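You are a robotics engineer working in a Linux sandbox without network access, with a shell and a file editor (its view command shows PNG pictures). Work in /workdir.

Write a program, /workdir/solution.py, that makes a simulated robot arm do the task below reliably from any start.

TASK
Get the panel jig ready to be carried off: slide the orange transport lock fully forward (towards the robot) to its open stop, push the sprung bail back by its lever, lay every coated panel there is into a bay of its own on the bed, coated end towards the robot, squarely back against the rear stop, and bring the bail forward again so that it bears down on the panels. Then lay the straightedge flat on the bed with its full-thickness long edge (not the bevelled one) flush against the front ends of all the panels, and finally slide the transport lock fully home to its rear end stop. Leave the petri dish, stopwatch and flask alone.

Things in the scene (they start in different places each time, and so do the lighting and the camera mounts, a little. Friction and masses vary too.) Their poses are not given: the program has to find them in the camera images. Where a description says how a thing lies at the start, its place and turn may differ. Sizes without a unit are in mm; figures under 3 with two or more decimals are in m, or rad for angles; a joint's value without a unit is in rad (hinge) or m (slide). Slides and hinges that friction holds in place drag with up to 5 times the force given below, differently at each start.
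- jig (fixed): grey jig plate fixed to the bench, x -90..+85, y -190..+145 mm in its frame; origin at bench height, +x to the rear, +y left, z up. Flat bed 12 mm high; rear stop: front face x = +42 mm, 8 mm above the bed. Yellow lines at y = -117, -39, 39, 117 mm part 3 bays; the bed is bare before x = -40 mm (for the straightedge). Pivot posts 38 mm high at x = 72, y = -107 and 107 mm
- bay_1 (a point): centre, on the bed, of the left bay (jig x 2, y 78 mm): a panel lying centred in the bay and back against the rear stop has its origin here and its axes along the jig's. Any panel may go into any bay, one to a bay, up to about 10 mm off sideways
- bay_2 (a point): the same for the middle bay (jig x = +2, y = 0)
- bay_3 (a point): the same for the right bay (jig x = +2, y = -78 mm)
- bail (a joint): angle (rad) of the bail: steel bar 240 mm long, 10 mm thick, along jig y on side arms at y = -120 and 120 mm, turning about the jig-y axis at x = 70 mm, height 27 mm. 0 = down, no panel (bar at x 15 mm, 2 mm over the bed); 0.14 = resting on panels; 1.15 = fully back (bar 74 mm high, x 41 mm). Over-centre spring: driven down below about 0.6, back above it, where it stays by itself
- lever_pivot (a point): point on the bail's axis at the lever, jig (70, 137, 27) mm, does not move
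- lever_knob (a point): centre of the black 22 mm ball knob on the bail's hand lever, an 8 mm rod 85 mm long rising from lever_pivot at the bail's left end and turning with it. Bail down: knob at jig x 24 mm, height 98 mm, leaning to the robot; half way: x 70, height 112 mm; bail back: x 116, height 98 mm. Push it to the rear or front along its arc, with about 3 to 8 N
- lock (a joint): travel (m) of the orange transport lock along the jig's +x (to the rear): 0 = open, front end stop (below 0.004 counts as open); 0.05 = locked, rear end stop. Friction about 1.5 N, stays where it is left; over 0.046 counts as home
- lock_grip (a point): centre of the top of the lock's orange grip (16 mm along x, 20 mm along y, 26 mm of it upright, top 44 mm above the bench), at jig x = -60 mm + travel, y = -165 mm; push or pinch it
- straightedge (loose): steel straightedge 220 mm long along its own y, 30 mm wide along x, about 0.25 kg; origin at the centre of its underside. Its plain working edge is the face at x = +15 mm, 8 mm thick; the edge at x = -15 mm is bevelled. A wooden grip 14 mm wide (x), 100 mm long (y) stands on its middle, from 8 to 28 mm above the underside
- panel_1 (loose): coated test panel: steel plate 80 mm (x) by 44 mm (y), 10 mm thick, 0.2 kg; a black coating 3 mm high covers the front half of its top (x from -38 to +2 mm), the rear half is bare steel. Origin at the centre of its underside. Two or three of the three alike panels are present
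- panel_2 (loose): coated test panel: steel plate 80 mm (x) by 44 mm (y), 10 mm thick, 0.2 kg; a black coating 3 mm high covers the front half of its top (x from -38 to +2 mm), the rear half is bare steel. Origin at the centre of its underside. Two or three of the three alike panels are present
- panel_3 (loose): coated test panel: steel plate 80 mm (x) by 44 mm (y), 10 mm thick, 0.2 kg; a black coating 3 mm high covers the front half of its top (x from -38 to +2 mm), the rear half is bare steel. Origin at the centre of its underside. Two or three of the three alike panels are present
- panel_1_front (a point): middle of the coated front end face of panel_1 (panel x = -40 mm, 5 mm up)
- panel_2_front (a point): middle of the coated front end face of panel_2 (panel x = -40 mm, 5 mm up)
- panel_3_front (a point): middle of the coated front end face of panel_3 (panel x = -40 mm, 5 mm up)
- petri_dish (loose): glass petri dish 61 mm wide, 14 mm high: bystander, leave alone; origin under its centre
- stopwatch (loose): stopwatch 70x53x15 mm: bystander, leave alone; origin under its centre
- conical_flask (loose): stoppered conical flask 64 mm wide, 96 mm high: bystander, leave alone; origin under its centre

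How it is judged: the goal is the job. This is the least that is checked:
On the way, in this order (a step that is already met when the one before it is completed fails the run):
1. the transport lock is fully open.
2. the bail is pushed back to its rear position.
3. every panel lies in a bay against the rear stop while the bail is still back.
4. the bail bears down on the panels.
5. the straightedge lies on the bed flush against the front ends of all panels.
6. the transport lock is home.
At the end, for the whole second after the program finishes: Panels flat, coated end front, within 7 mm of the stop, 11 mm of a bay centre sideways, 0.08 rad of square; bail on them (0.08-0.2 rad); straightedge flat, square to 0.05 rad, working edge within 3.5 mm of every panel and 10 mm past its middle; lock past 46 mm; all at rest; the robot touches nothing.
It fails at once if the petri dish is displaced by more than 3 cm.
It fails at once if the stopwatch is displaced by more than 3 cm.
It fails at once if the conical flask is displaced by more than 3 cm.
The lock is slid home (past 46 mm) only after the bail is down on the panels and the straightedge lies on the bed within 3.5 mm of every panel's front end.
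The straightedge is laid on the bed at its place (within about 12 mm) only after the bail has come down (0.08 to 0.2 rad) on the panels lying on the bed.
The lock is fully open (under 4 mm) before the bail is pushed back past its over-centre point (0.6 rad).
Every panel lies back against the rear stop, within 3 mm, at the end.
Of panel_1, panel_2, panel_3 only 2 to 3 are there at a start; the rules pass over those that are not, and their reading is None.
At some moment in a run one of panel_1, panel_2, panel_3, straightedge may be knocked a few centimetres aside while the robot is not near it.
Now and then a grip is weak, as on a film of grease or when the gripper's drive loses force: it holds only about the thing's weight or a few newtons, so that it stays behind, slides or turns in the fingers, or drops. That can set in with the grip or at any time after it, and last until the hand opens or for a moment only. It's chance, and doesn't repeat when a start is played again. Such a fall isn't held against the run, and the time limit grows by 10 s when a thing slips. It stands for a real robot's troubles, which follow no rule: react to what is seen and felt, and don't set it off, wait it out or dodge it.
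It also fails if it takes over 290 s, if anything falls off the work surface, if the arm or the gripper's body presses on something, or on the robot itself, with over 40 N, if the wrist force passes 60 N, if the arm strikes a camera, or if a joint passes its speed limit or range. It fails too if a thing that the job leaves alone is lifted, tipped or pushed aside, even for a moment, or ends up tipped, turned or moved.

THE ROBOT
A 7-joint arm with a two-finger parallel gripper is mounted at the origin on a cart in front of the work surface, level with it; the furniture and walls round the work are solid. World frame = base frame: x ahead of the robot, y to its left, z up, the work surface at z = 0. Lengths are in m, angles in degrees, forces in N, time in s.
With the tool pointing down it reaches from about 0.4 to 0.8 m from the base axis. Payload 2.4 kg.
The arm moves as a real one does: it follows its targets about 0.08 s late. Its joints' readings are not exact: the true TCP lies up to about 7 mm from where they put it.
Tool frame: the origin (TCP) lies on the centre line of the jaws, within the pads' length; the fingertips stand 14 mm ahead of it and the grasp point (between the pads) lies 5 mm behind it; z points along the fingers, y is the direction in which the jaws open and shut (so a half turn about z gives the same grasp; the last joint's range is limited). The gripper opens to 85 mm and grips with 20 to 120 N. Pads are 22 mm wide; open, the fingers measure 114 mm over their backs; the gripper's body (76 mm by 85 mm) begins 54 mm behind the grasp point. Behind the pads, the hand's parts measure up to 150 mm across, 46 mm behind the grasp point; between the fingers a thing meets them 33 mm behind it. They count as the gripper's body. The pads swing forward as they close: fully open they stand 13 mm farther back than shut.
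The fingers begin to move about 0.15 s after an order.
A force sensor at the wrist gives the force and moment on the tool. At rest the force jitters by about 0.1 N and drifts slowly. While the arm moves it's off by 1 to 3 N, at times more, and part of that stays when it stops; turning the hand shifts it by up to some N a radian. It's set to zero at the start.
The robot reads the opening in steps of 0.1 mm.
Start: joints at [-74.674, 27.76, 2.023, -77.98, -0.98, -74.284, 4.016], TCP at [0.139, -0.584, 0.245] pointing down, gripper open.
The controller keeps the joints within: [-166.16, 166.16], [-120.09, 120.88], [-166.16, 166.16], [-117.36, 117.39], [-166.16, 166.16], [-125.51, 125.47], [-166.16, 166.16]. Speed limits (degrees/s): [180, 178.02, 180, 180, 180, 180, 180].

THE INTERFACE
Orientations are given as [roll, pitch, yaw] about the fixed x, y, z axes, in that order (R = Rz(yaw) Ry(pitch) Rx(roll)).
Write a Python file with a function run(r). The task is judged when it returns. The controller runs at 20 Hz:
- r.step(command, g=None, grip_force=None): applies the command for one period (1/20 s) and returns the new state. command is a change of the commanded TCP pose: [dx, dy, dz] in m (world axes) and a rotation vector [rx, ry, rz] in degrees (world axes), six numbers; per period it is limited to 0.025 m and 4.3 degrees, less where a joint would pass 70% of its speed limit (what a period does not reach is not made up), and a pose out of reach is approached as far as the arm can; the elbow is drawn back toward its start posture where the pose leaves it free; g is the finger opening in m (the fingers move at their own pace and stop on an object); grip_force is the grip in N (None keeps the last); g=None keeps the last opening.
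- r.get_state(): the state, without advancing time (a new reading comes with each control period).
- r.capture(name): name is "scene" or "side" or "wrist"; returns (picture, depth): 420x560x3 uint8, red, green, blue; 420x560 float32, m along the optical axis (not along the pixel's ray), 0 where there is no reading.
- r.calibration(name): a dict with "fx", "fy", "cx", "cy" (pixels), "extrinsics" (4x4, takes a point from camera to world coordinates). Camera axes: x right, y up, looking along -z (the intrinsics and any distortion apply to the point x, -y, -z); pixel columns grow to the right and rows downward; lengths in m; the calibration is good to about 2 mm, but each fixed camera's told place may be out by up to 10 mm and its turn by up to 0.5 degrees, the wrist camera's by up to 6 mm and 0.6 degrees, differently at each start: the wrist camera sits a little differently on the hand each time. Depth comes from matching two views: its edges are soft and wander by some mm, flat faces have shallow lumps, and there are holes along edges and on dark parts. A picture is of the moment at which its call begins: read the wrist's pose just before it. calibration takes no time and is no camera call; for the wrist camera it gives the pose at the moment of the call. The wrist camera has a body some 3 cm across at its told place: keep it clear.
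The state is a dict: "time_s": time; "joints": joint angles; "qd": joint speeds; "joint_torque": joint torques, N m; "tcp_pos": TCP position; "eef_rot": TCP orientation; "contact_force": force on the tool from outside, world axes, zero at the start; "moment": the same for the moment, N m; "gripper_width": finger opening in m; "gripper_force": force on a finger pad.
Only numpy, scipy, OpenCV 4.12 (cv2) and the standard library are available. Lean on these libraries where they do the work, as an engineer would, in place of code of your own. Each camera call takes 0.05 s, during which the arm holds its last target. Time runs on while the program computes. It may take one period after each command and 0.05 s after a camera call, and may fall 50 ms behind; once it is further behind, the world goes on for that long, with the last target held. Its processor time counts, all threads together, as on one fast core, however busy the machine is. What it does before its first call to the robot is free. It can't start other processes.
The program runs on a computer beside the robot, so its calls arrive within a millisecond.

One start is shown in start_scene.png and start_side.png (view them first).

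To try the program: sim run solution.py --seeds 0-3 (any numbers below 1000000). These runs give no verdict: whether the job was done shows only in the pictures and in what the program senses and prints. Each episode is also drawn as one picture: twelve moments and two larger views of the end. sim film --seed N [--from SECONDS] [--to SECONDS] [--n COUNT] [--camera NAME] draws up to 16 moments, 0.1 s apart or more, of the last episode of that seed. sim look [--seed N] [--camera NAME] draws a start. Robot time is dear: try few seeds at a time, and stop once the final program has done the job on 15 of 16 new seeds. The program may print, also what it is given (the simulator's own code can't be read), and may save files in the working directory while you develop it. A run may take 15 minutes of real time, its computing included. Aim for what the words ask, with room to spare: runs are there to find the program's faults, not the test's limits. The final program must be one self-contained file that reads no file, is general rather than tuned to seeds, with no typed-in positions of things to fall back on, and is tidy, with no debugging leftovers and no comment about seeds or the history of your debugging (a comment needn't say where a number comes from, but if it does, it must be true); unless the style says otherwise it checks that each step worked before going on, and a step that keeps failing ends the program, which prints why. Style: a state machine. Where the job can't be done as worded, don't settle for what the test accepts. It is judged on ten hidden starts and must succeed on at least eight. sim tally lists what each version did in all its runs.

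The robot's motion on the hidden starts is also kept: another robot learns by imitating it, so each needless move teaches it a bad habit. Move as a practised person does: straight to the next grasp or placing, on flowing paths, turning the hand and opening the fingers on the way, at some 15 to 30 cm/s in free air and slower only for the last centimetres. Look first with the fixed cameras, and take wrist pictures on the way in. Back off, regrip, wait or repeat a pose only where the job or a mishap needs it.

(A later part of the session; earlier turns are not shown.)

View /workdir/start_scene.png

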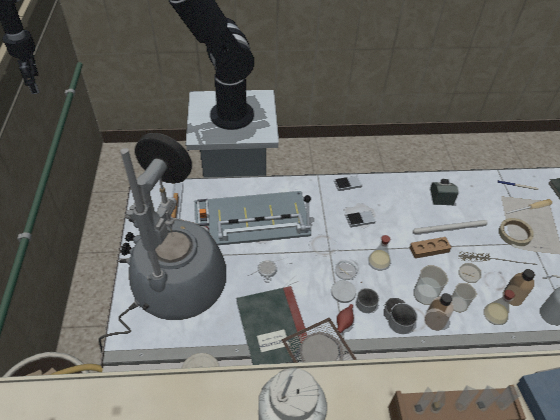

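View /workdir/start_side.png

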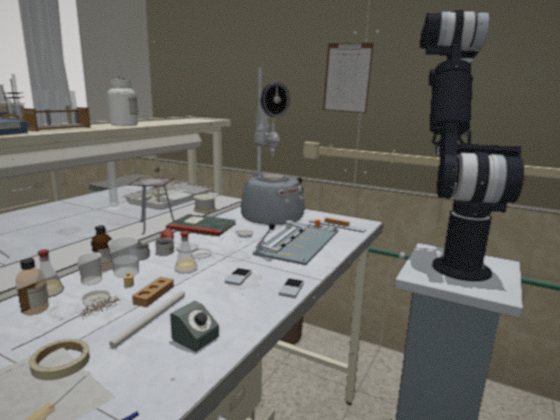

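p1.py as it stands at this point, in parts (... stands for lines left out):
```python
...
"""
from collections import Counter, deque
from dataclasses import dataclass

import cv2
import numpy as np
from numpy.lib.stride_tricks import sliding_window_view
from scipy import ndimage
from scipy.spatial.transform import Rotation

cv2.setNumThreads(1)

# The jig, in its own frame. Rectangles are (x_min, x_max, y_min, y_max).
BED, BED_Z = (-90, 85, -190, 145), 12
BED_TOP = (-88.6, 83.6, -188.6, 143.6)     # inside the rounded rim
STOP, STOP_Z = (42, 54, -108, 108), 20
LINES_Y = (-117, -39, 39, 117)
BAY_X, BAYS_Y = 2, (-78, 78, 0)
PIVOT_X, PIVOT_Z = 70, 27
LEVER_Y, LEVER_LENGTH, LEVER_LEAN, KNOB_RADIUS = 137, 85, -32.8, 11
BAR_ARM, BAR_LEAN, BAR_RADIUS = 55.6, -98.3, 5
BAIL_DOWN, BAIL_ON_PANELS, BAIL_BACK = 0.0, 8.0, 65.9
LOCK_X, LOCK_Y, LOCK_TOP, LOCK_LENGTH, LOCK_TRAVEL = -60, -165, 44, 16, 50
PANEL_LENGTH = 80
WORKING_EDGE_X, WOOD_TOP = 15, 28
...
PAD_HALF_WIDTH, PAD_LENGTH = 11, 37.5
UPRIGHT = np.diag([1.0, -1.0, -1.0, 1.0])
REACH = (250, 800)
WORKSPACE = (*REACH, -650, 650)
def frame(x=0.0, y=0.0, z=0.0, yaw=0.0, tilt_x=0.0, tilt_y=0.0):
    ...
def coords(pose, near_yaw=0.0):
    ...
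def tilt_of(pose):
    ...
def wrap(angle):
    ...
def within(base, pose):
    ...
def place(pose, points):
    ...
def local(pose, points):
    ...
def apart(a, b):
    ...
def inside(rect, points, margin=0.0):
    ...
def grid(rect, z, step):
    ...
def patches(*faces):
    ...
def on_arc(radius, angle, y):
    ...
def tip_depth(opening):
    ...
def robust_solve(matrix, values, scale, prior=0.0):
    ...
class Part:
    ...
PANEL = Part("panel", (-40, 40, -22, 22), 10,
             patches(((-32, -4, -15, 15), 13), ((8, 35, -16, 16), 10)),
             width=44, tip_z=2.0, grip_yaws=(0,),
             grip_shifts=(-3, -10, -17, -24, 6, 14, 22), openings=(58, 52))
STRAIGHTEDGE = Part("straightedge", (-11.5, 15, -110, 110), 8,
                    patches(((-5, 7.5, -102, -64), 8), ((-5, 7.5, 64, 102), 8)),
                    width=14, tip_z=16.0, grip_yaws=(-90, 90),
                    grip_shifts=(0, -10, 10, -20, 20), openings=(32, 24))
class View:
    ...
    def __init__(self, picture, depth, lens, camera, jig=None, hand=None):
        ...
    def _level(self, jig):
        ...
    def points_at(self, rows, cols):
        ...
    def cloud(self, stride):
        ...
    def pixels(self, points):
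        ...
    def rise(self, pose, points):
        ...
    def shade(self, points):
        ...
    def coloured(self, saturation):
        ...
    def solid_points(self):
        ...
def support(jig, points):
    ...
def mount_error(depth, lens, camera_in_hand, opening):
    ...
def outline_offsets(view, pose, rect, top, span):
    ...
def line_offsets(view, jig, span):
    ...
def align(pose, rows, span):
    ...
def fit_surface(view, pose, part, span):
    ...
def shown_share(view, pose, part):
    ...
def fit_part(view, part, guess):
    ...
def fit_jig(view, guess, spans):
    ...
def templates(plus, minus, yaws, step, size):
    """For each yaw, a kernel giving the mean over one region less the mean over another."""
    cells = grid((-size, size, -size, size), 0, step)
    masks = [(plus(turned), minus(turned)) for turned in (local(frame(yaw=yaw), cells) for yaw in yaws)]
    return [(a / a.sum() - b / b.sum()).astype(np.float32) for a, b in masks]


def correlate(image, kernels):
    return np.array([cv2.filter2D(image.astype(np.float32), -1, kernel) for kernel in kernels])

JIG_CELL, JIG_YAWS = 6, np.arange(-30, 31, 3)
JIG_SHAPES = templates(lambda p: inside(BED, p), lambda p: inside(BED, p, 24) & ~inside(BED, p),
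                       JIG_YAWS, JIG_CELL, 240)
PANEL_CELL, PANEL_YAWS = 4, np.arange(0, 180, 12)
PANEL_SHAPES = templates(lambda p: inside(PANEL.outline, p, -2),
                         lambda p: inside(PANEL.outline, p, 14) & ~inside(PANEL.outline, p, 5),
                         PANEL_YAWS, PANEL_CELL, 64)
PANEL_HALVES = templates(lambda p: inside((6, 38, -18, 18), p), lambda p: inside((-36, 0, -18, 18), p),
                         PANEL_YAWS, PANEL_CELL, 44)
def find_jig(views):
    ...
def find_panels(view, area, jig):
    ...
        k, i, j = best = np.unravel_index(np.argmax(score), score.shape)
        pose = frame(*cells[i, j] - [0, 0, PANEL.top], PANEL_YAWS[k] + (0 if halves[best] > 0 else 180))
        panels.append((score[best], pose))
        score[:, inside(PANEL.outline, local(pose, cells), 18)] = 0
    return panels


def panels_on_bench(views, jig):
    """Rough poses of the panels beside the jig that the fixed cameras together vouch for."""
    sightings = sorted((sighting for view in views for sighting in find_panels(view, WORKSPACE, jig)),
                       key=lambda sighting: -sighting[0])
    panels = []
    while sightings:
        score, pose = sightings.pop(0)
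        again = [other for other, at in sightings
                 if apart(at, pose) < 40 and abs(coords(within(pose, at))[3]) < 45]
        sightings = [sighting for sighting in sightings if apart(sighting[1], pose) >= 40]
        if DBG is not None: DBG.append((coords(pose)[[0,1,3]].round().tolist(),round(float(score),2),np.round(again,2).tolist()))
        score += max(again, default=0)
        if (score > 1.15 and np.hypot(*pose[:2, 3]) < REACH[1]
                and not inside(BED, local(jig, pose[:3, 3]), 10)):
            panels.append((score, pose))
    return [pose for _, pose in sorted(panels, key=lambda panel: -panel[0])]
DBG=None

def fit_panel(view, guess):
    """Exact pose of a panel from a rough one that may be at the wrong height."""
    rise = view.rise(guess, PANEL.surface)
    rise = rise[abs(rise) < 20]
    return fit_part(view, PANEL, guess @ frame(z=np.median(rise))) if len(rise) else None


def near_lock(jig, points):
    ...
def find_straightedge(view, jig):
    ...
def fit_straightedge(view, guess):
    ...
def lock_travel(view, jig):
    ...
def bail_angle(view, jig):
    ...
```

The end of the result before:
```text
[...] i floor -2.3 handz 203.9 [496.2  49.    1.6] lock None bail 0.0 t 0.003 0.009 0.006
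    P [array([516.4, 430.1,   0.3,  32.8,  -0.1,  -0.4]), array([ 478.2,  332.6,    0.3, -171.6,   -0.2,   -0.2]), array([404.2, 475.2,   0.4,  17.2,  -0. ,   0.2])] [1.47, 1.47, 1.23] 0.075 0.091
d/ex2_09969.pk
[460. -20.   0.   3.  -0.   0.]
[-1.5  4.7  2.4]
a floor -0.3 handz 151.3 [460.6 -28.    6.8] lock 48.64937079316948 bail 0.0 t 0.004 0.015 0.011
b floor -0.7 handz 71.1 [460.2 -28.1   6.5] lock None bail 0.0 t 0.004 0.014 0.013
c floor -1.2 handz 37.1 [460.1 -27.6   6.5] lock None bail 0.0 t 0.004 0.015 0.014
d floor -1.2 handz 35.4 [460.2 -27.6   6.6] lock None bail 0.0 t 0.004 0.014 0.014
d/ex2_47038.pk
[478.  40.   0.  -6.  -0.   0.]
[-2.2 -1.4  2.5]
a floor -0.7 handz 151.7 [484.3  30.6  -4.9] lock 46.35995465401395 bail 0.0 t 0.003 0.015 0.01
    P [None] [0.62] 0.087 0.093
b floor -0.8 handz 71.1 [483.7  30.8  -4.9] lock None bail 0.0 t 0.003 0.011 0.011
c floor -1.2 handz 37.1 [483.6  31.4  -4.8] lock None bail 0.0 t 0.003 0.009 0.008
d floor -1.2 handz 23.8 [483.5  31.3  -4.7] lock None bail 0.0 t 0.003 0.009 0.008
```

```bash
cd /workdir; python3 - <<'E'
s=open('p1.py').read()
s=s.replace('''    return [(a / a.sum() - b / b.sum()).astype(np.float32) for a, b in masks]


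def correlate(image, kernels):
    return np.array([cv2.filter2D(image.astype(np.float32), -1, kernel) for kernel in kernels])
''','''    return np.array([a / a.sum() - b / b.sum() for a, b in masks], np.float32)


def correlate(image, kernels):
    padded = np.pad(image.astype(np.float32), kernels.shape[1] // 2, mode="edge")
    return signal.fftconvolve(padded[None], kernels[:, ::-1, ::-1], mode="valid", axes=(1, 2))
''').replace("from scipy import ndimage","from scipy import ndimage, signal")
a=s.index('def panels_on_bench');b=s.index('def fit_panel(')
s=s[:a]+'''def panels_on_bench(views, jig):
    """Rough poses of the panels beside the jig, seen well by one fixed camera or fairly by both."""
    sightings = sorted((sighting for view in views for sighting in find_panels(view, WORKSPACE, None)),
                       key=lambda sighting: -sighting[0])
    panels = []
    while sightings:
        score, pose = sightings.pop(0)
        again = any(apart(at, pose) < 40 and abs(coords(within(pose, at))[3]) < 45 for _, at in sightings)
        sightings = [(other, at) for other, at in sightings if apart(at, pose) >= 40]
        if DBG is not None and score>.85: DBG.append((coords(pose)[[0,1,3]].round().tolist(),round(float(score),2),again))
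        if (score > (0.9 if again else 1.08) and np.hypot(*pose[:2, 3]) < REACH[1]
                and not inside(BED, local(jig, pose[:3, 3]), 10)):
            panels.append(pose)
    return panels
DBG=None

'''+s[b:]
open('p1.py','w').write(s)
E
OMP_NUM_THREADS=1 python3 t1.py | grep -v "    se" | grep -E "^   [0-9]|  P" | cut -c1-220 | head -22
cat > p2.py <<'E'

# ---------------------------------------------------------------- grasp choice

def hand_clearance(hand, opening, obstacles):
    """Room left between obstacle points and the hand coming straight down to this pose."""
    x, y, z = local(hand, obstacles).T
    jaw, tip = opening / 2, -tip_depth(opening)
    # Half length along x, nearest and farthest |y|, lowest z.
    boxes = ((11, jaw, jaw + 8, tip), (11, jaw, jaw + 15, tip + 8), (18, 0, jaw + 22, tip + 37),
             (12, 0, min(jaw + 40, 70), tip + 50), (38, 0, 43, 59), (96, 0, 32, 113))
    gaps = np.min([np.max([abs(x) - length, near - abs(y), abs(y) - far, low - z], axis=0)
                   for length, near, far, low in boxes], axis=0)
    # A few stray depth pixels are not an obstacle.
    return np.partition(gaps, 3)[3] if len(gaps) > 3 else np.inf


def bail_points(jig, angle):
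    """Points on the knob, the lever and the bar, which the fingers may hide from the camera."""
    ball = np.vstack([np.eye(3), -np.eye(3)])
    points = [on_arc(LEVER_LENGTH, LEVER_LEAN + angle, LEVER_Y) + KNOB_RADIUS * ball] * 4
    points += [on_arc(radius, LEVER_LEAN + angle, LEVER_Y) + 4 * ball for radius in range(0, 80, 3)]
    points += [on_arc(BAR_ARM, BAR_LEAN + angle, y) + BAR_RADIUS * ball for y in range(-120, 121, 5)]
    return place(jig, np.vstack(points))


def choose_grasp(part, pose, obstacles, hand_yaw):
    """(room, hand pose, opening) of the most natural grasp that clears the obstacles."""
    near = local(pose, obstacles)
    own = inside(part.outline, near, 5) & (near[:, 2] < WOOD_TOP + 3)
    obstacles = obstacles[~own & (near[:, 2] > 5) & (np.hypot(near[:, 0], near[:, 1]) < 130)]
    grip_yaw = min(part.grip_yaws, key=lambda yaw: abs(wrap(coords(pose)[3] + yaw - hand_yaw)))
    height = part.tip_z + tip_depth(part.width)
    best = None
    for shift in part.grip_shifts:
        for opening in part.openings:
            hand = pose @ frame(yaw=grip_yaw) @ frame(shift, 0, height)
            room = hand_clearance(hand, opening, obstacles)
            if room > 3:
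                return room, hand, opening
            if best is None or room > best[0] + 0.5:
                best = room, hand, opening
    return best


def levelled(pose, tolerance=2.5):
    """The pose without its tilt, if that is small."""
    return frame(*coords(pose)[:4]) if tilt_of(pose) < tolerance else pose


# ---------------------------------------------------------------- motion

PERIOD, LAG = 0.05, 0.12              # s; LAG runs from sending a target to reading it back
FAST, BRISK, SLOW, CREEP = 270, 180, 70, 10   # mm/s
TURN_RATE = 78                        # degrees/s
GRIP_FORCE, BUMP_FORCE = 60, 22       # N
SMOOTHING = np.hanning(10)[1:-1] / np.hanning(10).sum()


class Setback(Exception):
    """A step did not work; `resume` names the state that puts it right (default: the same)."""

    def __init__(self, reason, resume=None):
        super().__init__(reason)
        self.resume = resume


class Arm:
    """Moves the hand on rounded paths.

    A lead point runs along straight legs and the hand's target is its moving average, so
    that one leg flows into the next and the goal can be changed on the way.
    """

    def __init__(self, robot):
        self.robot, self.state = robot, robot.get_state()
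        self.floor = 0.0                # the bench's height by the joints' readings
        self.opening = self.width
        self.lead = coords(self.told_pose)
        self.sent = self.lead.copy()
        self.trim = np.zeros(6)         # makes up for sag and for what a period did not reach
        self.trail = deque([self.lead.copy()] * len(SMOOTHING), maxlen=len(SMOOTHING))
        self.history = deque([(self.state["time_s"], self.lead.copy())], maxlen=8)

    @property
    def told_pose(self):
        pose = np.eye(4)
        pose[:3, :3] = Rotation.from_euler("xyz", self.state["eef_rot"], degrees=True).as_matrix()
        pose[:3, 3] = np.asarray(self.state["tcp_pos"]) * 1000
        return pose @ UPRIGHT

    @property
    def pose(self):
        return frame(z=-self.floor) @ self.told_pose

    @property
    def aim(self):
        """Where the lead point is."""
        return frame(z=-self.floor) @ frame(*self.lead)

    @property
    def yaw(self):
        return self.lead[3]

    @property
    def width(self):
        return self.state["gripper_width"] * 1000

    @property
    def force(self):
        return np.asarray(self.state["contact_force"])

    def tick(self, free=True):
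        """One control period; `free` means that the hand is not meant to be touching anything."""
        self.trail.append(self.lead.copy())
        target = SMOOTHING @ np.array(self.trail)
        self.history.append((self.robot.get_state()["time_s"], target))
        command = target + self.trim
        turn = Rotation.from_matrix(frame(*command)[:3, :3] @ frame(*self.sent)[:3, :3].T)
        self.state = self.robot.step([*(command - self.sent)[:3] / 1000, *turn.as_rotvec(degrees=True)],
                                     self.opening / 1000, GRIP_FORCE)
        self.sent = command
        if free:
            times, targets = zip(*self.history)
            due = np.array([np.interp(self.state["time_s"] - LAG, times, axis) for axis in zip(*targets)])
            pace = np.linalg.norm(targets[-1] - targets[-2]) / PERIOD
            self.trim += 0.15 / (1 + (pace / 60) ** 2) * (due - coords(self.told_pose, target[3]))

    def halt(self):
        """Stop where the hand is, which also takes the load off whatever it touches."""
        self.lead[:3] = self.told_pose[:3, 3]
        self.lead[3:] = self.history[-1][1][3:]
        self.trail.extend([self.lead.copy()] * len(SMOOTHING))
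        self.tick(free=False)

    def goal(self, pose):
        """Coordinates of a hand pose, with the yaw that keeps the last joint in its range."""
        return coords(frame(z=self.floor) @ pose, np.degrees(np.arctan2(pose[1, 3], pose[0, 3])) + 3)

    def glide(self, pose, speed, until=None, free=True):
        """Run the lead point to a pose. Returns True if `until()` came true first."""
        start, end = self.lead.copy(), self.goal(pose)
        leg = end - start
        seconds = max(np.linalg.norm(leg[:3]) / speed, np.linalg.norm(leg[3:]) / TURN_RATE)
        steps = int(np.ceil(seconds / PERIOD - 0.2))
        for k in range(1, steps + 1):
            self.lead = start + leg * k / steps
            if self._watched_tick(until, free):
                return True
        self.lead = end
        return False

    def settle(self, until=None, free=True, ticks=len(SMOOTHING)):
        """Let the hand catch up with the lead point."""
        return any(self._watched_tick(until, free) for _ in range(ticks))

    def _watched_tick(self, until, free):
        self.tick(free)
        if np.linalg.norm(self.force) > BUMP_FORCE:
            self.halt()
            raise Setback("the hand met something in its way")
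        return until is not None and until()

    def feel(self, direction, distance, threshold, speed=CREEP):
        """Creep along a direction until the force against it grows by `threshold`."""
        recent = deque([-self.force @ direction], maxlen=12)
        steps = int(distance / (speed * PERIOD))
        for k in range(steps + len(SMOOTHING) // 2):
            if k < steps:
                self.lead[:3] += direction * speed * PERIOD
            self.tick(free=False)
            recent.append(-self.force @ direction)
            if recent[-1] - np.median(recent) > threshold or np.linalg.norm(self.force) > BUMP_FORCE:
                self.halt()
                return True
        return False

    def set_fingers(self, opening):
        """Move the fingers and wait until they are there or have stopped on something."""
        self.opening = opening
        widths = deque(maxlen=3)
        for k in range(30):
            self.tick(free=False)
            widths.append(self.width)
            if abs(self.width - opening) < 2.5 or (k > 5 and np.ptp(widths) < 0.25):
                return


class Cameras:
    """Takes levelled views; the wrist camera's mount is corrected by the finger pads."""

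    def __init__(self, robot, arm):
        self.robot, self.arm = robot, arm
        lens, camera = self._calibration("wrist")
        mount = within(arm.told_pose, camera)
        error = mount_error(robot.capture("wrist")[1], lens, mount, arm.width)
        self.mount = frame(*-error) @ mount if np.linalg.norm(error) < 12 else mount

    def _calibration(self, name):
        lens = self.robot.calibration(name)
        camera = np.array(lens["extrinsics"], float)
        camera[:3, 3] *= 1000
        return lens, camera

    def fixed(self):
        return [View(*self.robot.capture(name), *self._calibration(name)) for name in ("scene", "side")]

    def wrist(self, jig):
        arm = self.arm
        arm.state = self.robot.get_state()
        hand = arm.told_pose
        view = View(*self.robot.capture("wrist"), self.robot.calibration("wrist"),
                    hand @ self.mount, jig, hand)
        arm.floor = view.floor
        return view


# ---------------------------------------------------------------- the job

TRAVEL_Z = 140          # TCP height at which the fingers clear the knob and the glassware
PANEL_CARRY_Z, STRAIGHTEDGE_CARRY_Z = 34, 60    # of their undersides
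LOCK_OPENING, KNOB_OPENING = 28, 31
DOWN = np.array([0.0, 0.0, -1.0])
MAX_SETBACKS = 4        # for any one state


def raised(pose, dz):
    return frame(z=dz) @ pose


def at_height(pose, z):
    x, y, _, yaw = coords(pose)[:4]
    return frame(x, y, z, yaw)


class Job:
    """The state machine: each state does one step, checks it and returns the next state."""

    def __init__(self, robot):
        self.arm = Arm(robot)
        self.cameras = Cameras(robot, self.arm)
        self.jig = None
        self.straightedge = None    # where it was last seen
        self.loose = []             # rough poses of the panels still to be laid
        self.filled = []            # y of the bays that hold a panel
        self.panel_count = 0
        self.bail = BAIL_DOWN
        self.held = None            # pose of the carried part in the hand frame
        self.setbacks = Counter()

    def run(self):
        state = self.survey
        while state is not None:
            name = state.__name__
            try:
                state = state()
            except Setback as setback:
                self.setbacks[name] += 1
                self.say(f"{name}: {setback}")
                if self.setbacks[name] > MAX_SETBACKS:
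                    self.say(f"giving up, {name} keeps failing")
                    return
                state = setback.resume or state
        self.say("the jig is ready")

    def say(self, text):
        print(f"{self.arm.state['time_s']:6.1f} s  {text}")

    # -- shared steps

    def look(self, spans=(7, 3)):
        """A wrist view; it also renews the jig's pose, which the joints tell differently from place to place."""
        view = self.cameras.wrist(self.jig)
        if inside(BED, local(self.jig, view.hand[:3, 3]), 70):
            jig = fit_jig(view, self.jig, spans)
            self.jig = self.jig if jig is None else jig
        return view

    def travel(self, pose, until=None):
        """Head for the spot over `pose`, climbing to the travel height first."""
        arm, goal = self.arm, at_height(pose, max(pose[2, 3], TRAVEL_Z))
        if arm.aim[2, 3] < TRAVEL_Z - 10 and arm.glide(at_height(arm.aim, TRAVEL_Z), FAST, until):
            return True
        return arm.glide(goal, FAST, until)

    def look_on_leaving(self, towards):
        """Set off for the next place and look back at the work once the camera is clear of it."""
        def high_enough():
            return self.arm.pose[2, 3] > TRAVEL_Z - 32
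        if not self.travel(towards, high_enough):
            self.arm.settle(high_enough)
        return self.look()

    def look_on_arriving(self, pose, low, spans=(7, 3)):
        """Travel to `pose` and look at it just as the hand starts down towards the height `low`."""
        arm = self.arm

        def overhead():
            return apart(arm.pose, pose) < 25 and abs(coords(within(pose, arm.pose))[3]) < 10
        self.travel(pose)
        if not arm.glide(at_height(pose, low), BRISK / 2, overhead):
            arm.settle(overhead)
        return self.look(spans)

    def across_jig(self, point, dz=0.0):
        """Hand pose at a jig-frame point with the jaws along the jig's x, by the shorter turn."""
        yaw = 90 if wrap(self.arm.yaw - coords(self.jig)[3]) > 45 else -90
        return self.jig @ frame(*point, yaw) @ frame(z=dz)

    def at_lock(self, travel):
        return self.across_jig((LOCK_X + travel, LOCK_Y, LOCK_TOP - 15), tip_depth(LOCK_OPENING))

    def at_knob(self, angle):
        return self.across_jig(on_arc(LEVER_LENGTH, LEVER_LEAN + angle, LEVER_Y), tip_depth(KNOB_OPENING) - 10)

    def over_knob(self):
        return raised(self.at_knob(self.bail), 50)

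    def bay(self, y):
        return self.jig @ frame(BAY_X, y, BED_Z)

    def over_panel(self, pose):
        return at_height(pose @ frame(PANEL.grip_shifts[0]), TRAVEL_Z + 25 * self.setbacks["pick_panel"])

    def over_straightedge(self):
        pose = min((self.straightedge @ frame(yaw=yaw) for yaw in STRAIGHTEDGE.grip_yaws),
                   key=lambda pose: abs(coords(within(self.jig, pose))[3] + 10))
        return at_height(pose, TRAVEL_Z + 15 + 25 * self.setbacks["pick_straightedge"])

    def push_lock(self, start, end):
        """Straddle the lock's grip and push it until its end stop is felt."""
        arm, way = self.arm, np.sign(end - start)
        slack = (LOCK_OPENING - LOCK_LENGTH) / 2
        arm.glide(raised(self.at_lock(start), 25), BRISK)
        arm.glide(self.at_lock(start), SLOW)
        arm.settle(ticks=3)
        arm.glide(self.at_lock(end + way * (slack - 3.5)), SLOW, free=False)
        arm.feel(way * self.jig[:3, 0], 9, 4, speed=12)
        arm.glide(raised(self.at_lock(end), 6), SLOW, free=False)

    def swing_bail(self, end):
        """Straddle the knob and lead it along its arc, so that the spring cannot slam the bail."""
        arm = self.arm
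        arm.opening = KNOB_OPENING
        view = self.look_on_arriving(self.over_knob(), self.over_knob()[2, 3] - 15)
        seen = bail_angle(view, self.jig)
        start = self.bail if seen is None else seen
        arm.glide(raised(self.at_knob(start), 24), BRISK)
        arm.glide(self.at_knob(start), SLOW)
        arm.settle(ticks=3)
        for angle in np.linspace(start, end, 9)[1:]:
            arm.glide(self.at_knob(angle), 110 if abs(angle - end) > 1 else SLOW, free=False)
        arm.settle(free=False, ticks=5)
        self.bail = end
        arm.glide(raised(self.at_knob(end), 45), BRISK)

    def grasp(self, part, pose, view, insist=True):
        """Go down on a part and close on it. Returns False, unless `insist`, if there is no room."""
        arm, pose = self.arm, levelled(pose)
        obstacles = np.vstack([view.solid_points(), bail_points(self.jig, self.bail)])
        room, hand, opening = choose_grasp(part, pose, obstacles, arm.yaw)
        TRACE('grasp', part.name, coords(pose), room, coords(within(pose, hand)), opening)
        if room < 0 and not insist:
            return False
        arm.opening = opening
        askew = abs(coords(within(hand, arm.aim))[3]) > 15 or apart(hand, arm.aim) > 30
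        if askew:
            arm.glide(at_height(hand, arm.aim[2, 3]), FAST)
        arm.glide(raised(hand, 50), BRISK)
        arm.glide(raised(hand, 14), BRISK if room > 1 else SLOW / 2)
        arm.glide(hand, SLOW if room > 1 else SLOW / 4)
        arm.settle(ticks=5)
        arm.set_fingers(0)
        TRACE('closed', coords(within(hand, arm.pose)), arm.width, arm.force)
        self.held = within(arm.pose, pose)
        if abs(arm.width - part.width) > 3:
            arm.set_fingers(opening)
            raise Setback(f"the fingers did not close squarely on the {part.name}")
        return True

    def carry(self, part, pose, speed, until=None):
        """Move the held part towards a pose, watching that it stays in the fingers."""
        def stop():
            if self.arm.width < part.width - 4:
                self.arm.halt()
                raise Setback(f"the {part.name} slipped out of the fingers")
            return until is not None and until()
        return self.arm.glide(levelled(pose @ np.linalg.inv(self.held), 1.0), speed, stop)

    def check_hold(self, part):
        """Measure how the part lies in the fingers, and return the view."""
        view = self.look()
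        pose = fit_part(view, part, view.hand @ self.held)
        TRACE('hold', None if pose is None else coords(within(view.hand @ self.held, pose)), self.arm.width, self.arm.state['gripper_force'])
        if pose is None or tilt_of(within(view.hand @ self.held, pose)) > 4:
            raise Setback(f"the {part.name} has slipped in the fingers")
        self.held = within(view.hand, pose)
        return view

    def let_go(self, part):
        """After a mishap in carrying: put down what is still held and return about where it is."""
        arm = self.arm
        arm.halt()
        if arm.width > part.width - 4:
            arm.feel(DOWN, (arm.pose @ self.held)[2, 3], 3, speed=20)
        arm.set_fingers(part.openings[0])
        return at_height(arm.pose @ self.held, 0)

    def bay_fault(self, view, y):
        """What is wrong with the panel in a bay, as far as this view shows it."""
        if shown_share(view, self.bay(y), PANEL) < 0.4:
            return None
        pose = fit_part(view, PANEL, self.bay(y))
        TRACE('bay', y, None if pose is None else coords(within(self.bay(y), pose)), shown_share(view, self.bay(y), PANEL))
        if pose is None:
            return "is not in its bay"
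        x, side, z, yaw = coords(within(self.bay(y), pose))[:4]
        if x < -2 or abs(side) > 7 or abs(yaw) > 3 or z > 2 or tilt_of(pose) > 3:
            return f"lies {-x:.1f} mm short of the stop, {side:.1f} mm aside and {yaw:.1f} degrees askew"
        return None

    def check_bays(self, view):
        """Put any panel that is not seated back on the list, and raise a setback for it."""
        for y in self.filled:
            fault = self.bay_fault(view, y)
            if fault:
                self.filled.remove(y)
                self.loose.insert(0, self.bay(y))
                raise Setback(f"a panel {fault}",
                              self.pick_panel if self.bail == BAIL_BACK else self.raise_bail)

    # -- states

    def survey(self):
        """Find the jig and count the panels with the fixed cameras."""
        views = self.cameras.fixed()
        self.jig = find_jig(views)
        if self.jig is None:
            raise Setback("the jig is not to be seen")
        self.loose = sorted(panels_on_bench(views, self.jig)[:len(BAYS_Y)],
                            key=lambda pose: apart(pose, self.jig))
        self.panel_count = len(self.loose)
        if self.panel_count < 2:
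            raise Setback("fewer than two panels are to be seen")
        self.say(f"found the jig and {self.panel_count} panels")
        return self.open_lock

    def open_lock(self):
        arm = self.arm
        arm.opening = LOCK_OPENING
        above = at_height(self.at_lock(LOCK_TRAVEL) @ frame(-15), TRAVEL_Z + 20)
        if self.straightedge is None and self.travel(above, lambda: apart(arm.pose, above) < 170):
            self.straightedge = find_straightedge(self.cameras.wrist(self.jig), self.jig)
        view = self.look_on_arriving(above, TRAVEL_Z - 20, spans=(22, 8, 3))
        travel = lock_travel(view, self.jig)
        TRACE('lock', travel, coords(self.jig))
        if travel is None:
            raise Setback("the lock's grip is not to be seen")
        self.push_lock(travel, 0)
        travel = lock_travel(self.look_on_leaving(self.over_knob()), self.jig)
        if travel is None or travel > 2.5:
            raise Setback("the lock is not seen at its open stop")
        self.say(f"lock open ({travel:.1f} mm)")
        return self.raise_bail

    def raise_bail(self):
        self.swing_bail(BAIL_BACK)
        angle = bail_angle(self.look(), self.jig)
        if angle is None or angle < BAIL_BACK - 5:
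            raise Setback("the bail is not seen at its rear position")
        self.say(f"bail back ({angle:.1f} degrees)")
        return self.pick_panel

    def pick_panel(self):
        """Take the next panel, or the one after it if the fingers have no room yet."""
        self.arm.opening = PANEL.openings[0]
        guess = self.loose[0]
        above = self.over_panel(guess)
        view = self.look_on_arriving(above, above[2, 3] - 30)
        x, y = guess[:2, 3]
        others = [self.bay(y) for y in self.filled]
        rough = [pose for _, pose in find_panels(view, (x - 120, x + 120, y - 120, y + 120), self.jig)
                 if all(apart(pose, other) > 15 for other in others)]
        fits = (fit_panel(view, pose) for pose in sorted(rough, key=lambda pose: apart(pose, guess)))
        pose = next((pose for pose in fits if pose is not None), None)
        if pose is None:
            raise Setback("no panel is where one was expected", self.find_panels_again)
        known = min(range(len(self.loose)), key=lambda k: apart(self.loose[k], pose))
        self.loose.pop(known)
        self.loose.insert(0, pose)
        if not self.grasp(PANEL, pose, view, insist=len(self.loose) == 1 or self.setbacks["pick_panel"] > 0):
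            self.loose.append(self.loose.pop(0))
            raise Setback("no room for the fingers yet")
        return self.lay_panel

    def find_panels_again(self):
        """Renew the list of loose panels from the fixed cameras, unless they see too few."""
        seen = panels_on_bench(self.cameras.fixed(), self.jig)
        if len(seen) >= len(self.loose):
            self.loose = seen[:len(BAYS_Y) - len(self.filled)]
        else:
            self.loose.append(self.loose.pop(0))
        return self.pick_panel

    def lay_panel(self):
        """Carry the panel in front of the lever to a free bay and slide it against the stop."""
        arm = self.arm
        y = min(y for y in BAYS_Y[:max(self.panel_count, len(self.filled) + 1)] if y not in self.filled)
        start = self.loose.pop(0)
        try:
            self.carry_panel(start, y)
            self.check_hold(PANEL)
            self.carry(PANEL, self.bay(y) @ frame(-4, 0, 8), BRISK / 2)
            self.carry(PANEL, self.bay(y) @ frame(-4, 0, 3), SLOW / 2)
            down = arm.feel(DOWN, 7, 3)
            TRACE('down', down, coords(within(self.bay(y), arm.pose @ self.held)), arm.force)
            arm.lead[2] += 0.4
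            back = arm.feel(self.jig[:3, 0], 9, 4)
            TRACE('back', back, coords(within(self.bay(y), arm.pose @ self.held)), arm.force)
        except Setback as setback:
            self.loose.insert(0, self.let_go(PANEL))
            raise Setback(str(setback), self.pick_panel) from None
        arm.set_fingers(PANEL.openings[0] - 4)
        self.filled.append(y)
        self.check_bays(self.look_on_leaving(self.over_panel(self.loose[0]) if self.loose else self.over_knob()))
        self.say(f"panel seated in the bay at y = {y} mm")
        return self.pick_panel if self.loose else self.lower_bail

    def carry_panel(self, start, y):
        """Lift the panel and bring it round in front of the lever, turning it on the way."""
        x0, y0, z0 = local(self.jig, start[:3, 3])
        height = max(PANEL_CARRY_Z, z0 + 15)
        path = [(x0, y0, height), (-16, y, PANEL_CARRY_Z)]
        if y0 > BED[3] and x0 > -16:
            path.insert(1, (-20, LEVER_Y + 100, height))
        lengths = np.cumsum(np.linalg.norm(np.diff(path, axis=0), axis=1))
        yaw = self.arm.yaw - coords(self.held)[3] * -1 - coords(self.jig)[3]
        self.carry(PANEL, self.jig @ frame(*path[0], yaw), BRISK / 1.5)
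        checked = False
        for point, length in zip(path[1:], lengths):
            goal = self.jig @ frame(*point, yaw * (1 - length / lengths[-1]))
            if not checked and self.carry(PANEL, goal, FAST, lambda: (self.arm.pose @ self.held)[2, 3] > z0 + 14):
                self.check_hold(PANEL)
                checked = True
            self.carry(PANEL, goal, FAST)
        self.arm.settle(ticks=4)

    def lower_bail(self):
        self.swing_bail(BAIL_ON_PANELS)
        view = self.look()
        angle = bail_angle(view, self.jig)
        if angle is None or abs(angle - BAIL_ON_PANELS) > 3:
            raise Setback("the bail is not seen resting on the panels")
        self.check_bays(view)
        self.say(f"bail down ({angle:.1f} degrees)")
        return self.pick_straightedge

    def pick_straightedge(self):
        self.arm.opening = STRAIGHTEDGE.openings[0]
        if self.straightedge is None:
            self.straightedge = find_straightedge(self.cameras.fixed()[1], self.jig)
        if self.straightedge is None:
            raise Setback("the straightedge is not to be seen")
        above = self.over_straightedge()
        view = self.look_on_arriving(above, above[2, 3] - 30)
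        self.straightedge = find_straightedge(view, self.jig)
        pose = None if self.straightedge is None else fit_straightedge(view, self.straightedge)
        if pose is None:
            raise Setback("the straightedge is not seen clearly")
        self.straightedge = pose
        self.grasp(STRAIGHTEDGE, pose, view)
        return self.lay_straightedge

    def flush(self):
        """Pose of the straightedge against the seated panels."""
        return self.jig @ frame(STOP[0] - PANEL_LENGTH - WORKING_EDGE_X, 0, BED_Z)

    def lay_straightedge(self):
        """Set it on the bed just short of the panels, ease the grip and nudge it up to them."""
        arm, part = self.arm, STRAIGHTEDGE
        x0, y0, z0, yaw = coords(within(self.jig, self.straightedge))[:4]
        x1 = within(self.jig, self.flush())[0, 3] - 8
        height = STRAIGHTEDGE_CARRY_Z
        try:
            self.carry(part, self.jig @ frame(x0, y0, height, yaw), BRISK)
            # Drawing it towards the robot before most of the turn keeps its ends off what stands behind.
            via = self.jig @ frame(x1, 0.65 * y0, height, 0.7 * yaw)
            if not self.carry(part, via, FAST, lambda: (arm.pose @ self.held)[2, 3] > z0 + 25):
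                arm.settle(ticks=3)
            self.check_hold(part)
            self.carry(part, via, FAST)
            self.carry(part, self.jig @ frame(x1, 0, height - 10), FAST)
            self.carry(part, self.jig @ frame(x1, 0, height - 25), SLOW)
            arm.settle(ticks=2)
            view = self.check_hold(part)
            self.carry(part, self.flush() @ frame(-5, 0, 9), BRISK / 2)
            self.carry(part, self.flush() @ frame(-5, 0, 3), SLOW / 2)
            down = arm.feel(DOWN, 7, 3)
            TRACE('down', down, coords(within(self.flush(), arm.pose @ self.held)), arm.force)
        except Setback as setback:
            self.straightedge = self.let_go(part)
            raise Setback(str(setback), self.pick_straightedge) from None
        arm.set_fingers(part.width + 8)
        arm.glide(frame(*5 * self.jig[:3, 0]) @ arm.aim, SLOW / 2, free=False)
        back = arm.feel(self.jig[:3, 0], 10, 4)
        TRACE('back', back, coords(within(self.flush(), arm.pose @ self.held)), arm.force, arm.width)
        arm.glide(frame(*-3 * self.jig[:3, 0] - 3 * DOWN) @ arm.aim, SLOW, free=False)
        arm.opening = LOCK_OPENING
        self.straightedge = self.flush()
        self.check_straightedge(self.look_on_leaving(self.at_lock(0)))
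        return self.close_lock

    def check_straightedge(self, view):
        self.check_bays(view)
        pose = fit_part(view, STRAIGHTEDGE, self.flush())
        TRACE('edge', None if pose is None else coords(within(self.flush(), pose)))
        if pose is None:
            raise Setback("the straightedge is not at its place", self.pick_straightedge)
        edge = place(within(self.flush(), pose), [(WORKING_EDGE_X, y, 0) for y in self.filled])
        gap = WORKING_EDGE_X - edge[:, 0].min()
        if gap > 2.5 or edge[:, 2].max() > 3 or apart(pose, self.flush()) > 15:
            raise Setback(f"the straightedge is not flush ({gap:.1f} mm)", self.pick_straightedge)
        self.say(f"straightedge flush (widest gap {gap:.1f} mm)")

    def close_lock(self):
        self.arm.opening = LOCK_OPENING
        travel = lock_travel(self.look_on_arriving(self.at_lock(0), TRAVEL_Z - 30), self.jig)
        if travel is None:
            raise Setback("the lock's grip is not to be seen")
        self.push_lock(travel, LOCK_TRAVEL)
        self.travel(self.arm.aim)
        self.arm.settle()
        view = self.look()
        travel = lock_travel(view, self.jig)
        if travel is None or travel < LOCK_TRAVEL - 2.5:
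            raise Setback("the lock is not seen at its rear stop")
        self.say(f"lock home ({travel:.1f} mm)")
        return None


def run(r):
    Job(r).run()
E
cat > dev_tail.py <<'E'

import pickle
np.set_printoptions(suppress=True,precision=1,linewidth=200)
_J=[None]
def TRACE(*a):
    print('      %.2f'%_J[0].get_state()['time_s'],*[round(float(x),1) if isinstance(x,(float,np.floating)) else x for x in a])
class Rec:
    def __init__(s,r): s.r=r;s.log=[];s.shots=[]
    def get_state(s): return s.r.get_state()
    def calibration(s,n): return s.r.calibration(n)
    def step(s,c,g=None,f=None):
        st=s.r.step(c,g,f);s.log.append((c,g,st));return st
    def capture(s,n):
        st=s.r.get_state();c=s.r.calibration(n);im=s.r.capture(n);s.shots.append((n,st,c,im));return im
def run(r):
    import traceback
    key='%05d'%int(abs(r.calibration('scene')['extrinsics'][:3,3].sum())*1e7%1e5); print('KEY',key)
    q=Rec(r);_J[0]=r
    try: Job(q).run()
    except Exception: print(traceback.format_exc())
    finally: pickle.dump((q.log,q.shots),open(f'd/run_{key}.pk','wb'))
E
cat p1.py p2.py dev_tail.py > dev.py; sim run dev.py --seeds 0-1
```

```text
   3 [([470.0, 270.0, -108.0], 1.22, True), ([602.0, 346.0, -84.0], 1.14, True), ([486.0, 370.0, -24.0], 1.13, True)] 0.138
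   3 [([482.0, 334.0, -168.0], 1.36, True), ([418.0, 482.0, 24.0], 1.28, True), ([530.0, 434.0, 36.0], 1.24, True)] 0.134
   2 [([430.0, 538.0, 96.0], 1.29, True), ([390.0, 314.0, -36.0], 1.01, True), ([518.0, -278.0, 12.0], 0.91, False)] 0.131
   2 [([510.0, 330.0, -84.0], 1.29, True), ([538.0, 210.0, 36.0], 1.16, True), ([682.0, 54.0, -60.0], 0.86, False)] 0.108
   3 [([478.0, 266.0, 48.0], 1.2, True), ([466.0, 462.0, 72.0], 1.18, True), ([538.0, 410.0, -108.0], 1.02, True)] 0.133
   3 [([522.0, 294.0, 84.0], 1.3, True), ([558.0, 430.0, 96.0], 1.3, True), ([390.0, 370.0, -24.0], 1.28, True), ([462.0, 610.0, -36.0], 0.97, False), ([766.0, 330.0, -120.0], 0.9, False), ([710.0, -22.0, 36.0], 0.87, Fa
   3 [([434.0, 338.0, 132.0], 1.3, True), ([570.0, 350.0, 24.0], 1.23, True), ([506.0, 454.0, -84.0], 1.23, True)] 0.122
   2 [([438.0, 414.0, -12.0], 1.24, True), ([458.0, 514.0, 60.0], 1.18, True)] 0.125
   3 [([474.0, 362.0, 144.0], 1.14, True), ([458.0, 238.0, 72.0], 1.11, True), ([530.0, 446.0, -12.0], 1.1, True)] 0.131
   2 [([542.0, 438.0, -72.0], 1.09, True), ([574.0, 354.0, 24.0], 0.96, True)] 0.134
   2 [([510.0, 342.0, 60.0], 1.32, True), ([442.0, 486.0, -108.0], 1.3, True)] 0.142
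   2 [([514.0, 370.0, -24.0], 1.35, True), ([402.0, 218.0, 24.0], 1.21, True)] 0.142
    P [None] [0.61] 0.008 0.013
    P [None] [0.68] 0.007 0.013
    P [None] [0.69] 0.007 0.012
    P [None] [0.74] 0.009 0.014
    P [array([507.7, 341.9,   0.2, -91.3,   0.1,   0. ]), None] [1.26, 0.61] 0.008 0.02
    P [array([506.7, 340.1,   0.2, -92.4,  -0.2,   0.1])] [1.24] 0.008 0.014
    P [array([507.1, 339.9,   0.2, -91.3,   0.2,  -0.2]), None] [1.33, 0.69] 0.007 0.018
    P [None] [0.78] 0.008 0.013
    P [array([488.9, 367.3,   0.3, -29.9,   0. ,   0.1]), array([ 472.7,  269.4,    0.2, -105.9,   -0.1,    0.3]), array([602.8, 346.1,   0.3, -85.4,  -0.1,   0. ])] [1.44, 1.31, 1.17] 0.01 0.032
    P [array([488.5, 366.9,   0.3, -29.7,   0.2,   0.1]), array([602.4, 345.2,   0.2, -85. ,  -0.1,   0. ])] [1.42, 1.15] 0.008 0.02
seed 0: ran (48.86 s, 0.26 s of it while the program computed)
  peaks (forces smoothed over 0.04 s; joint_speed as a share of its limit): {'wrist_N': 16.16, 'joint_speed': 0.59}
  printed:
    KEY 47038
       0.0 s  found the jig and 3 panels
          2.79 lock 46.7 [484.1  30.3   0.   -4.8  -0.    0. ]
       6.0 s  lock open (0.7 mm)
       9.7 s  bail back (65.5 degrees)
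          10.69 grasp panel [ 473.   267.8    0.3 -106.3   -0.     0. ] 49.0 [-3.   0.  13.8  0.  -0.  -0. ] 58
          12.09 closed [-0.6  0.3  0.7  0.   0.   0.1] 42.0 [ 1.  -1.2 10. ]
          12.54 hold [-0.6  1.2  0.  -0.3 -0.1  0.1] 43.1 29.2
          13.99 hold [ 0.6 -0.   0.1 -0.5 -0.4 -0.3] 43.1 29.2
          14.94 down True [-3.9  0.2 -0.3  0.1 -0.6 -0.3] [-2.4 -0.8  3.1]
          16.04 back False [ 4.   0.7 -0.5  0.1 -0.5 -0.3] [-3.7  0.1  0.2]
          16.94 bay -78 [ 0.  -0.1  0.3  0.7  0.1 -0.4] 0.7
      16.9 s  panel seated in the bay at y = -78 mm
          18.59 grasp panel [488.9 367.    0.3 -30.   -0.    0. ] 58.0 [-3.   0.  13.8  0.  -0.   0. ] 58
          19.99 closed [ 0.3  0.5  0.9  0.1  0.1 -0.1] 42.0 [-0.7  0.5  7.5]
          20.44 hold [ 0.   1.3 -0.2 -0.2 -0.1  0.1] 42.0 60.9
          21.84 hold [-0.  -0.2  0.  -0.3 -0.3 -0. ] 42.0 60.9
          22.84 down True [-3.6 -0.8 -0.1 -0.  -0.4  0.2] [-3.8 -0.3  9.7]
          23.59 back True [-0.4 -0.9 -0.1 -0.  -0.4  0.4] [-8.8  0.6 13.8]
          24.49 bay -78 [ 0.   0.4  0.   1.2 -0.2 -0. ] 0.6
          24.49 bay 0 [ 0.2 -1.1  0.3  0.8  0.1 -0.2] 0.6
      24.4 s  panel seated in the bay at y = 0 mm
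          25.89 grasp panel [603.7 345.2   0.2 -84.4  -0.    0. ] 18.8 [-3.   0.  13.8  0.  -0.  -0. ] 58
          27.29 closed [-0.1  0.2 -0.  -0.  -0.  -0. ] 42.0 [0.6 0.5 1.5]
          27.74 hold [ 0.1  1.   0.1 -0.3  0.4 -0.1] 42.7 39.0
          29.04 hold [ 0.2 -0.   0.1 -0.1 -0.3 -0. ] 42.7 39.0
          29.99 down True [-3.9  0.5 -0.1  0.1  0.1 -0.1] [-2.9 -0.5  4.2]
          31.09 back False [ 4.2  0.9 -0.3  0.   0.2 -0. ] [-4.3  0.5  0.3]
          31.99 bay -78 [ 0.1  0.4  0.1  1.2 -0.  -0. ] 0.7
          31.99 bay 0 [ 0.3 -1.1  0.2  0.1 -0.1 -0.2] 0.6
          31.99 bay 78 [-0.4 -0.   0.3 -0.2 -0.1 -0.3] 0.7
      31.9 s  panel seated in the bay at y = 78 mm
          35.19 bay 78 [ 0.4 -0.1  0.2  0.4 -0.   0.1] 0.8
      35.1 s  bail down (8.5 degrees)
          37.04 grasp straightedge [ 508.5 -269.3    0.5   86.8   -0.     0. ] 27.0 [  0.   -0.   30.4 -90.    0.    0. ] 32
          38.44 closed [-0.1 -0.1  0.3  0.  -0.  -0.1] 12.1 [-0.7 -1.   4.1]
          38.94 hold [-0.9  0.7 -0.3  0.1 -0.1  0.5] 12.1 60.1
          40.69 hold [-0.1 -0.1 -0.3  0.3 -0.2 -1. ] 12.1 60.1
          41.59 down True [-4.6 -0.3 -0.2 -0.  -0.2 -0.5] [-0.2  1.6 13.1]
          42.74 back True [ 3.3 -0.3 -1.1 -0.  -0.2 -0.2] [-5.3  0.8  5.8] 22.0
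          43.39 bay -78 [10.2 -0.6  0.2 -0.1  0.2  0.3] 0.8
          43.39 bay 0 [10.6 -2.2  0.2  0.7 -0.2  0.2] 0.8
          43.39 edge [-0.9 -0.1  0.3  0.   0.   0.7]
      43.3 s  straightedge flush (widest gap 1.0 mm)
      47.4 s  lock home (50.3 mm)
      47.4 s  the jig is ready
seed 1: ran (42.14 s, 0.29 s of it while the program computed)
  peaks (forces smoothed over 0.04 s; joint_speed as a share of its limit): {'wrist_N': 23.56, 'joint_speed': 0.62}
  printed:
    KEY 09969
       0.0 s  found the jig and 2 panels
          2.58 lock 48.0 [460.3 -28.8   0.    7.   -0.    0. ]
       5.9 s  lock open (0.4 mm)
       9.5 s  bail back (65.5 degrees)
          11.33 grasp panel [522.4 215.7   0.3  39.   -0.    0. ] 18.8 [-3.  -0.  13.8  0.  -0.   0. ] 58
          12.78 closed [ 0.2 -0.1 -0.1  0.   0.  -0.1] 42.0 [-0.4  2.   5.3]
          13.23 hold [ 0.5  0.4 -0.7 -0.1 -0.1  0.1] 42.0 60.9
          14.98 hold [ 0.1 -0.   0.  -0.   0.  -0.2] 42.0 61.0
          16.03 down True [-2.9 -0.7 -0.3 -0.  -0.1 -0.1] [-1.5  4.  16.4]
          16.78 back True [ 0.  -1.1 -0.3 -0.2  0.   0.2] [-6.5  2.2 13. ]
          17.68 bay -78 [ 1.2 -1.3  0.1  0.3  0.3 -0.2] 0.7
      17.6 s  panel seated in the bay at y = -78 mm
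          19.43 grasp panel [507.5 340.    0.2 -90.9  -0.    0. ] inf [-3.   0.  13.8  0.  -0.  -0. ] 58
          20.83 closed [-0.1  0.3 -0.1 -0.  -0.  -0. ] 42.1 [-0.1  0.   2.9]
          21.28 hold [-0.4  0.9 -0.5 -1.5  0.1  0.2] 42.1 61.6
          22.73 hold [ 0.3 -0.3  0.1  0.1 -0.5 -0.3] 42.1 61.6
          23.63 down True [-3.9  0.4 -0.1  0.1 -0.4 -0.1] [-2.4  1.5 11.3]
          24.43 back True [ 0.   0.7 -0.1  0.  -0.4  0.1] [-7.1  0.9 14.8]
          25.33 bay -78 [ 0.8 -0.7 -0.   1.  -0.1 -0.1] 0.7
          25.33 bay 78 [ 1.1  0.9  0.1 -0.   0.1 -0.1] 0.6
      25.3 s  panel seated in the bay at y = 78 mm
          28.58 bay 78 [ 0.7  0.4  0.1  0.5 -0.2 -0.1] 0.9
      28.5 s  bail down (8.5 degrees)
          30.33 grasp straightedge [ 441.2 -280.     0.3   90.3   -0.     0. ] 23.2 [  0.   -0.   30.4 -90.    0.    0. ] 32
          31.73 closed [ 0.6  0.   0.2 -0.   0.  -0.1] 12.1 [-0.3  1.  12.8]
          32.23 hold [-1.1  1.2 -0.6 -0.   0.1  0.1] 12.1 59.9
          33.63 hold [ 0.7  0.   0.3 -0.2 -0.  -0.1] 12.1 59.9
          34.53 down True [-5.4 -0.3  0.3 -0.1  0.2  0.2] [-1.8  0.5 22.9]
          35.88 back True [ 4.4 -0.4 -0.4 -0.1  0.2  0.4] [-5.7 -0.2  5.8] 22.0
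          36.53 bay -78 [10.5 -1.7 -0.   0.1 -0.4  0.3] 0.8
          36.53 edge [-0.7 -1.   0.1 -0.   0.  -0.5]
      36.5 s  straightedge flush (widest gap 0.7 mm)
      40.6 s  lock home (50.1 mm)
      40.6 s  the jig is ready
seed 0 drawn, picture: /workdir/pics/film_19_0.png
seed 1 drawn, picture: /workdir/pics/film_19_1.png
2 run
```

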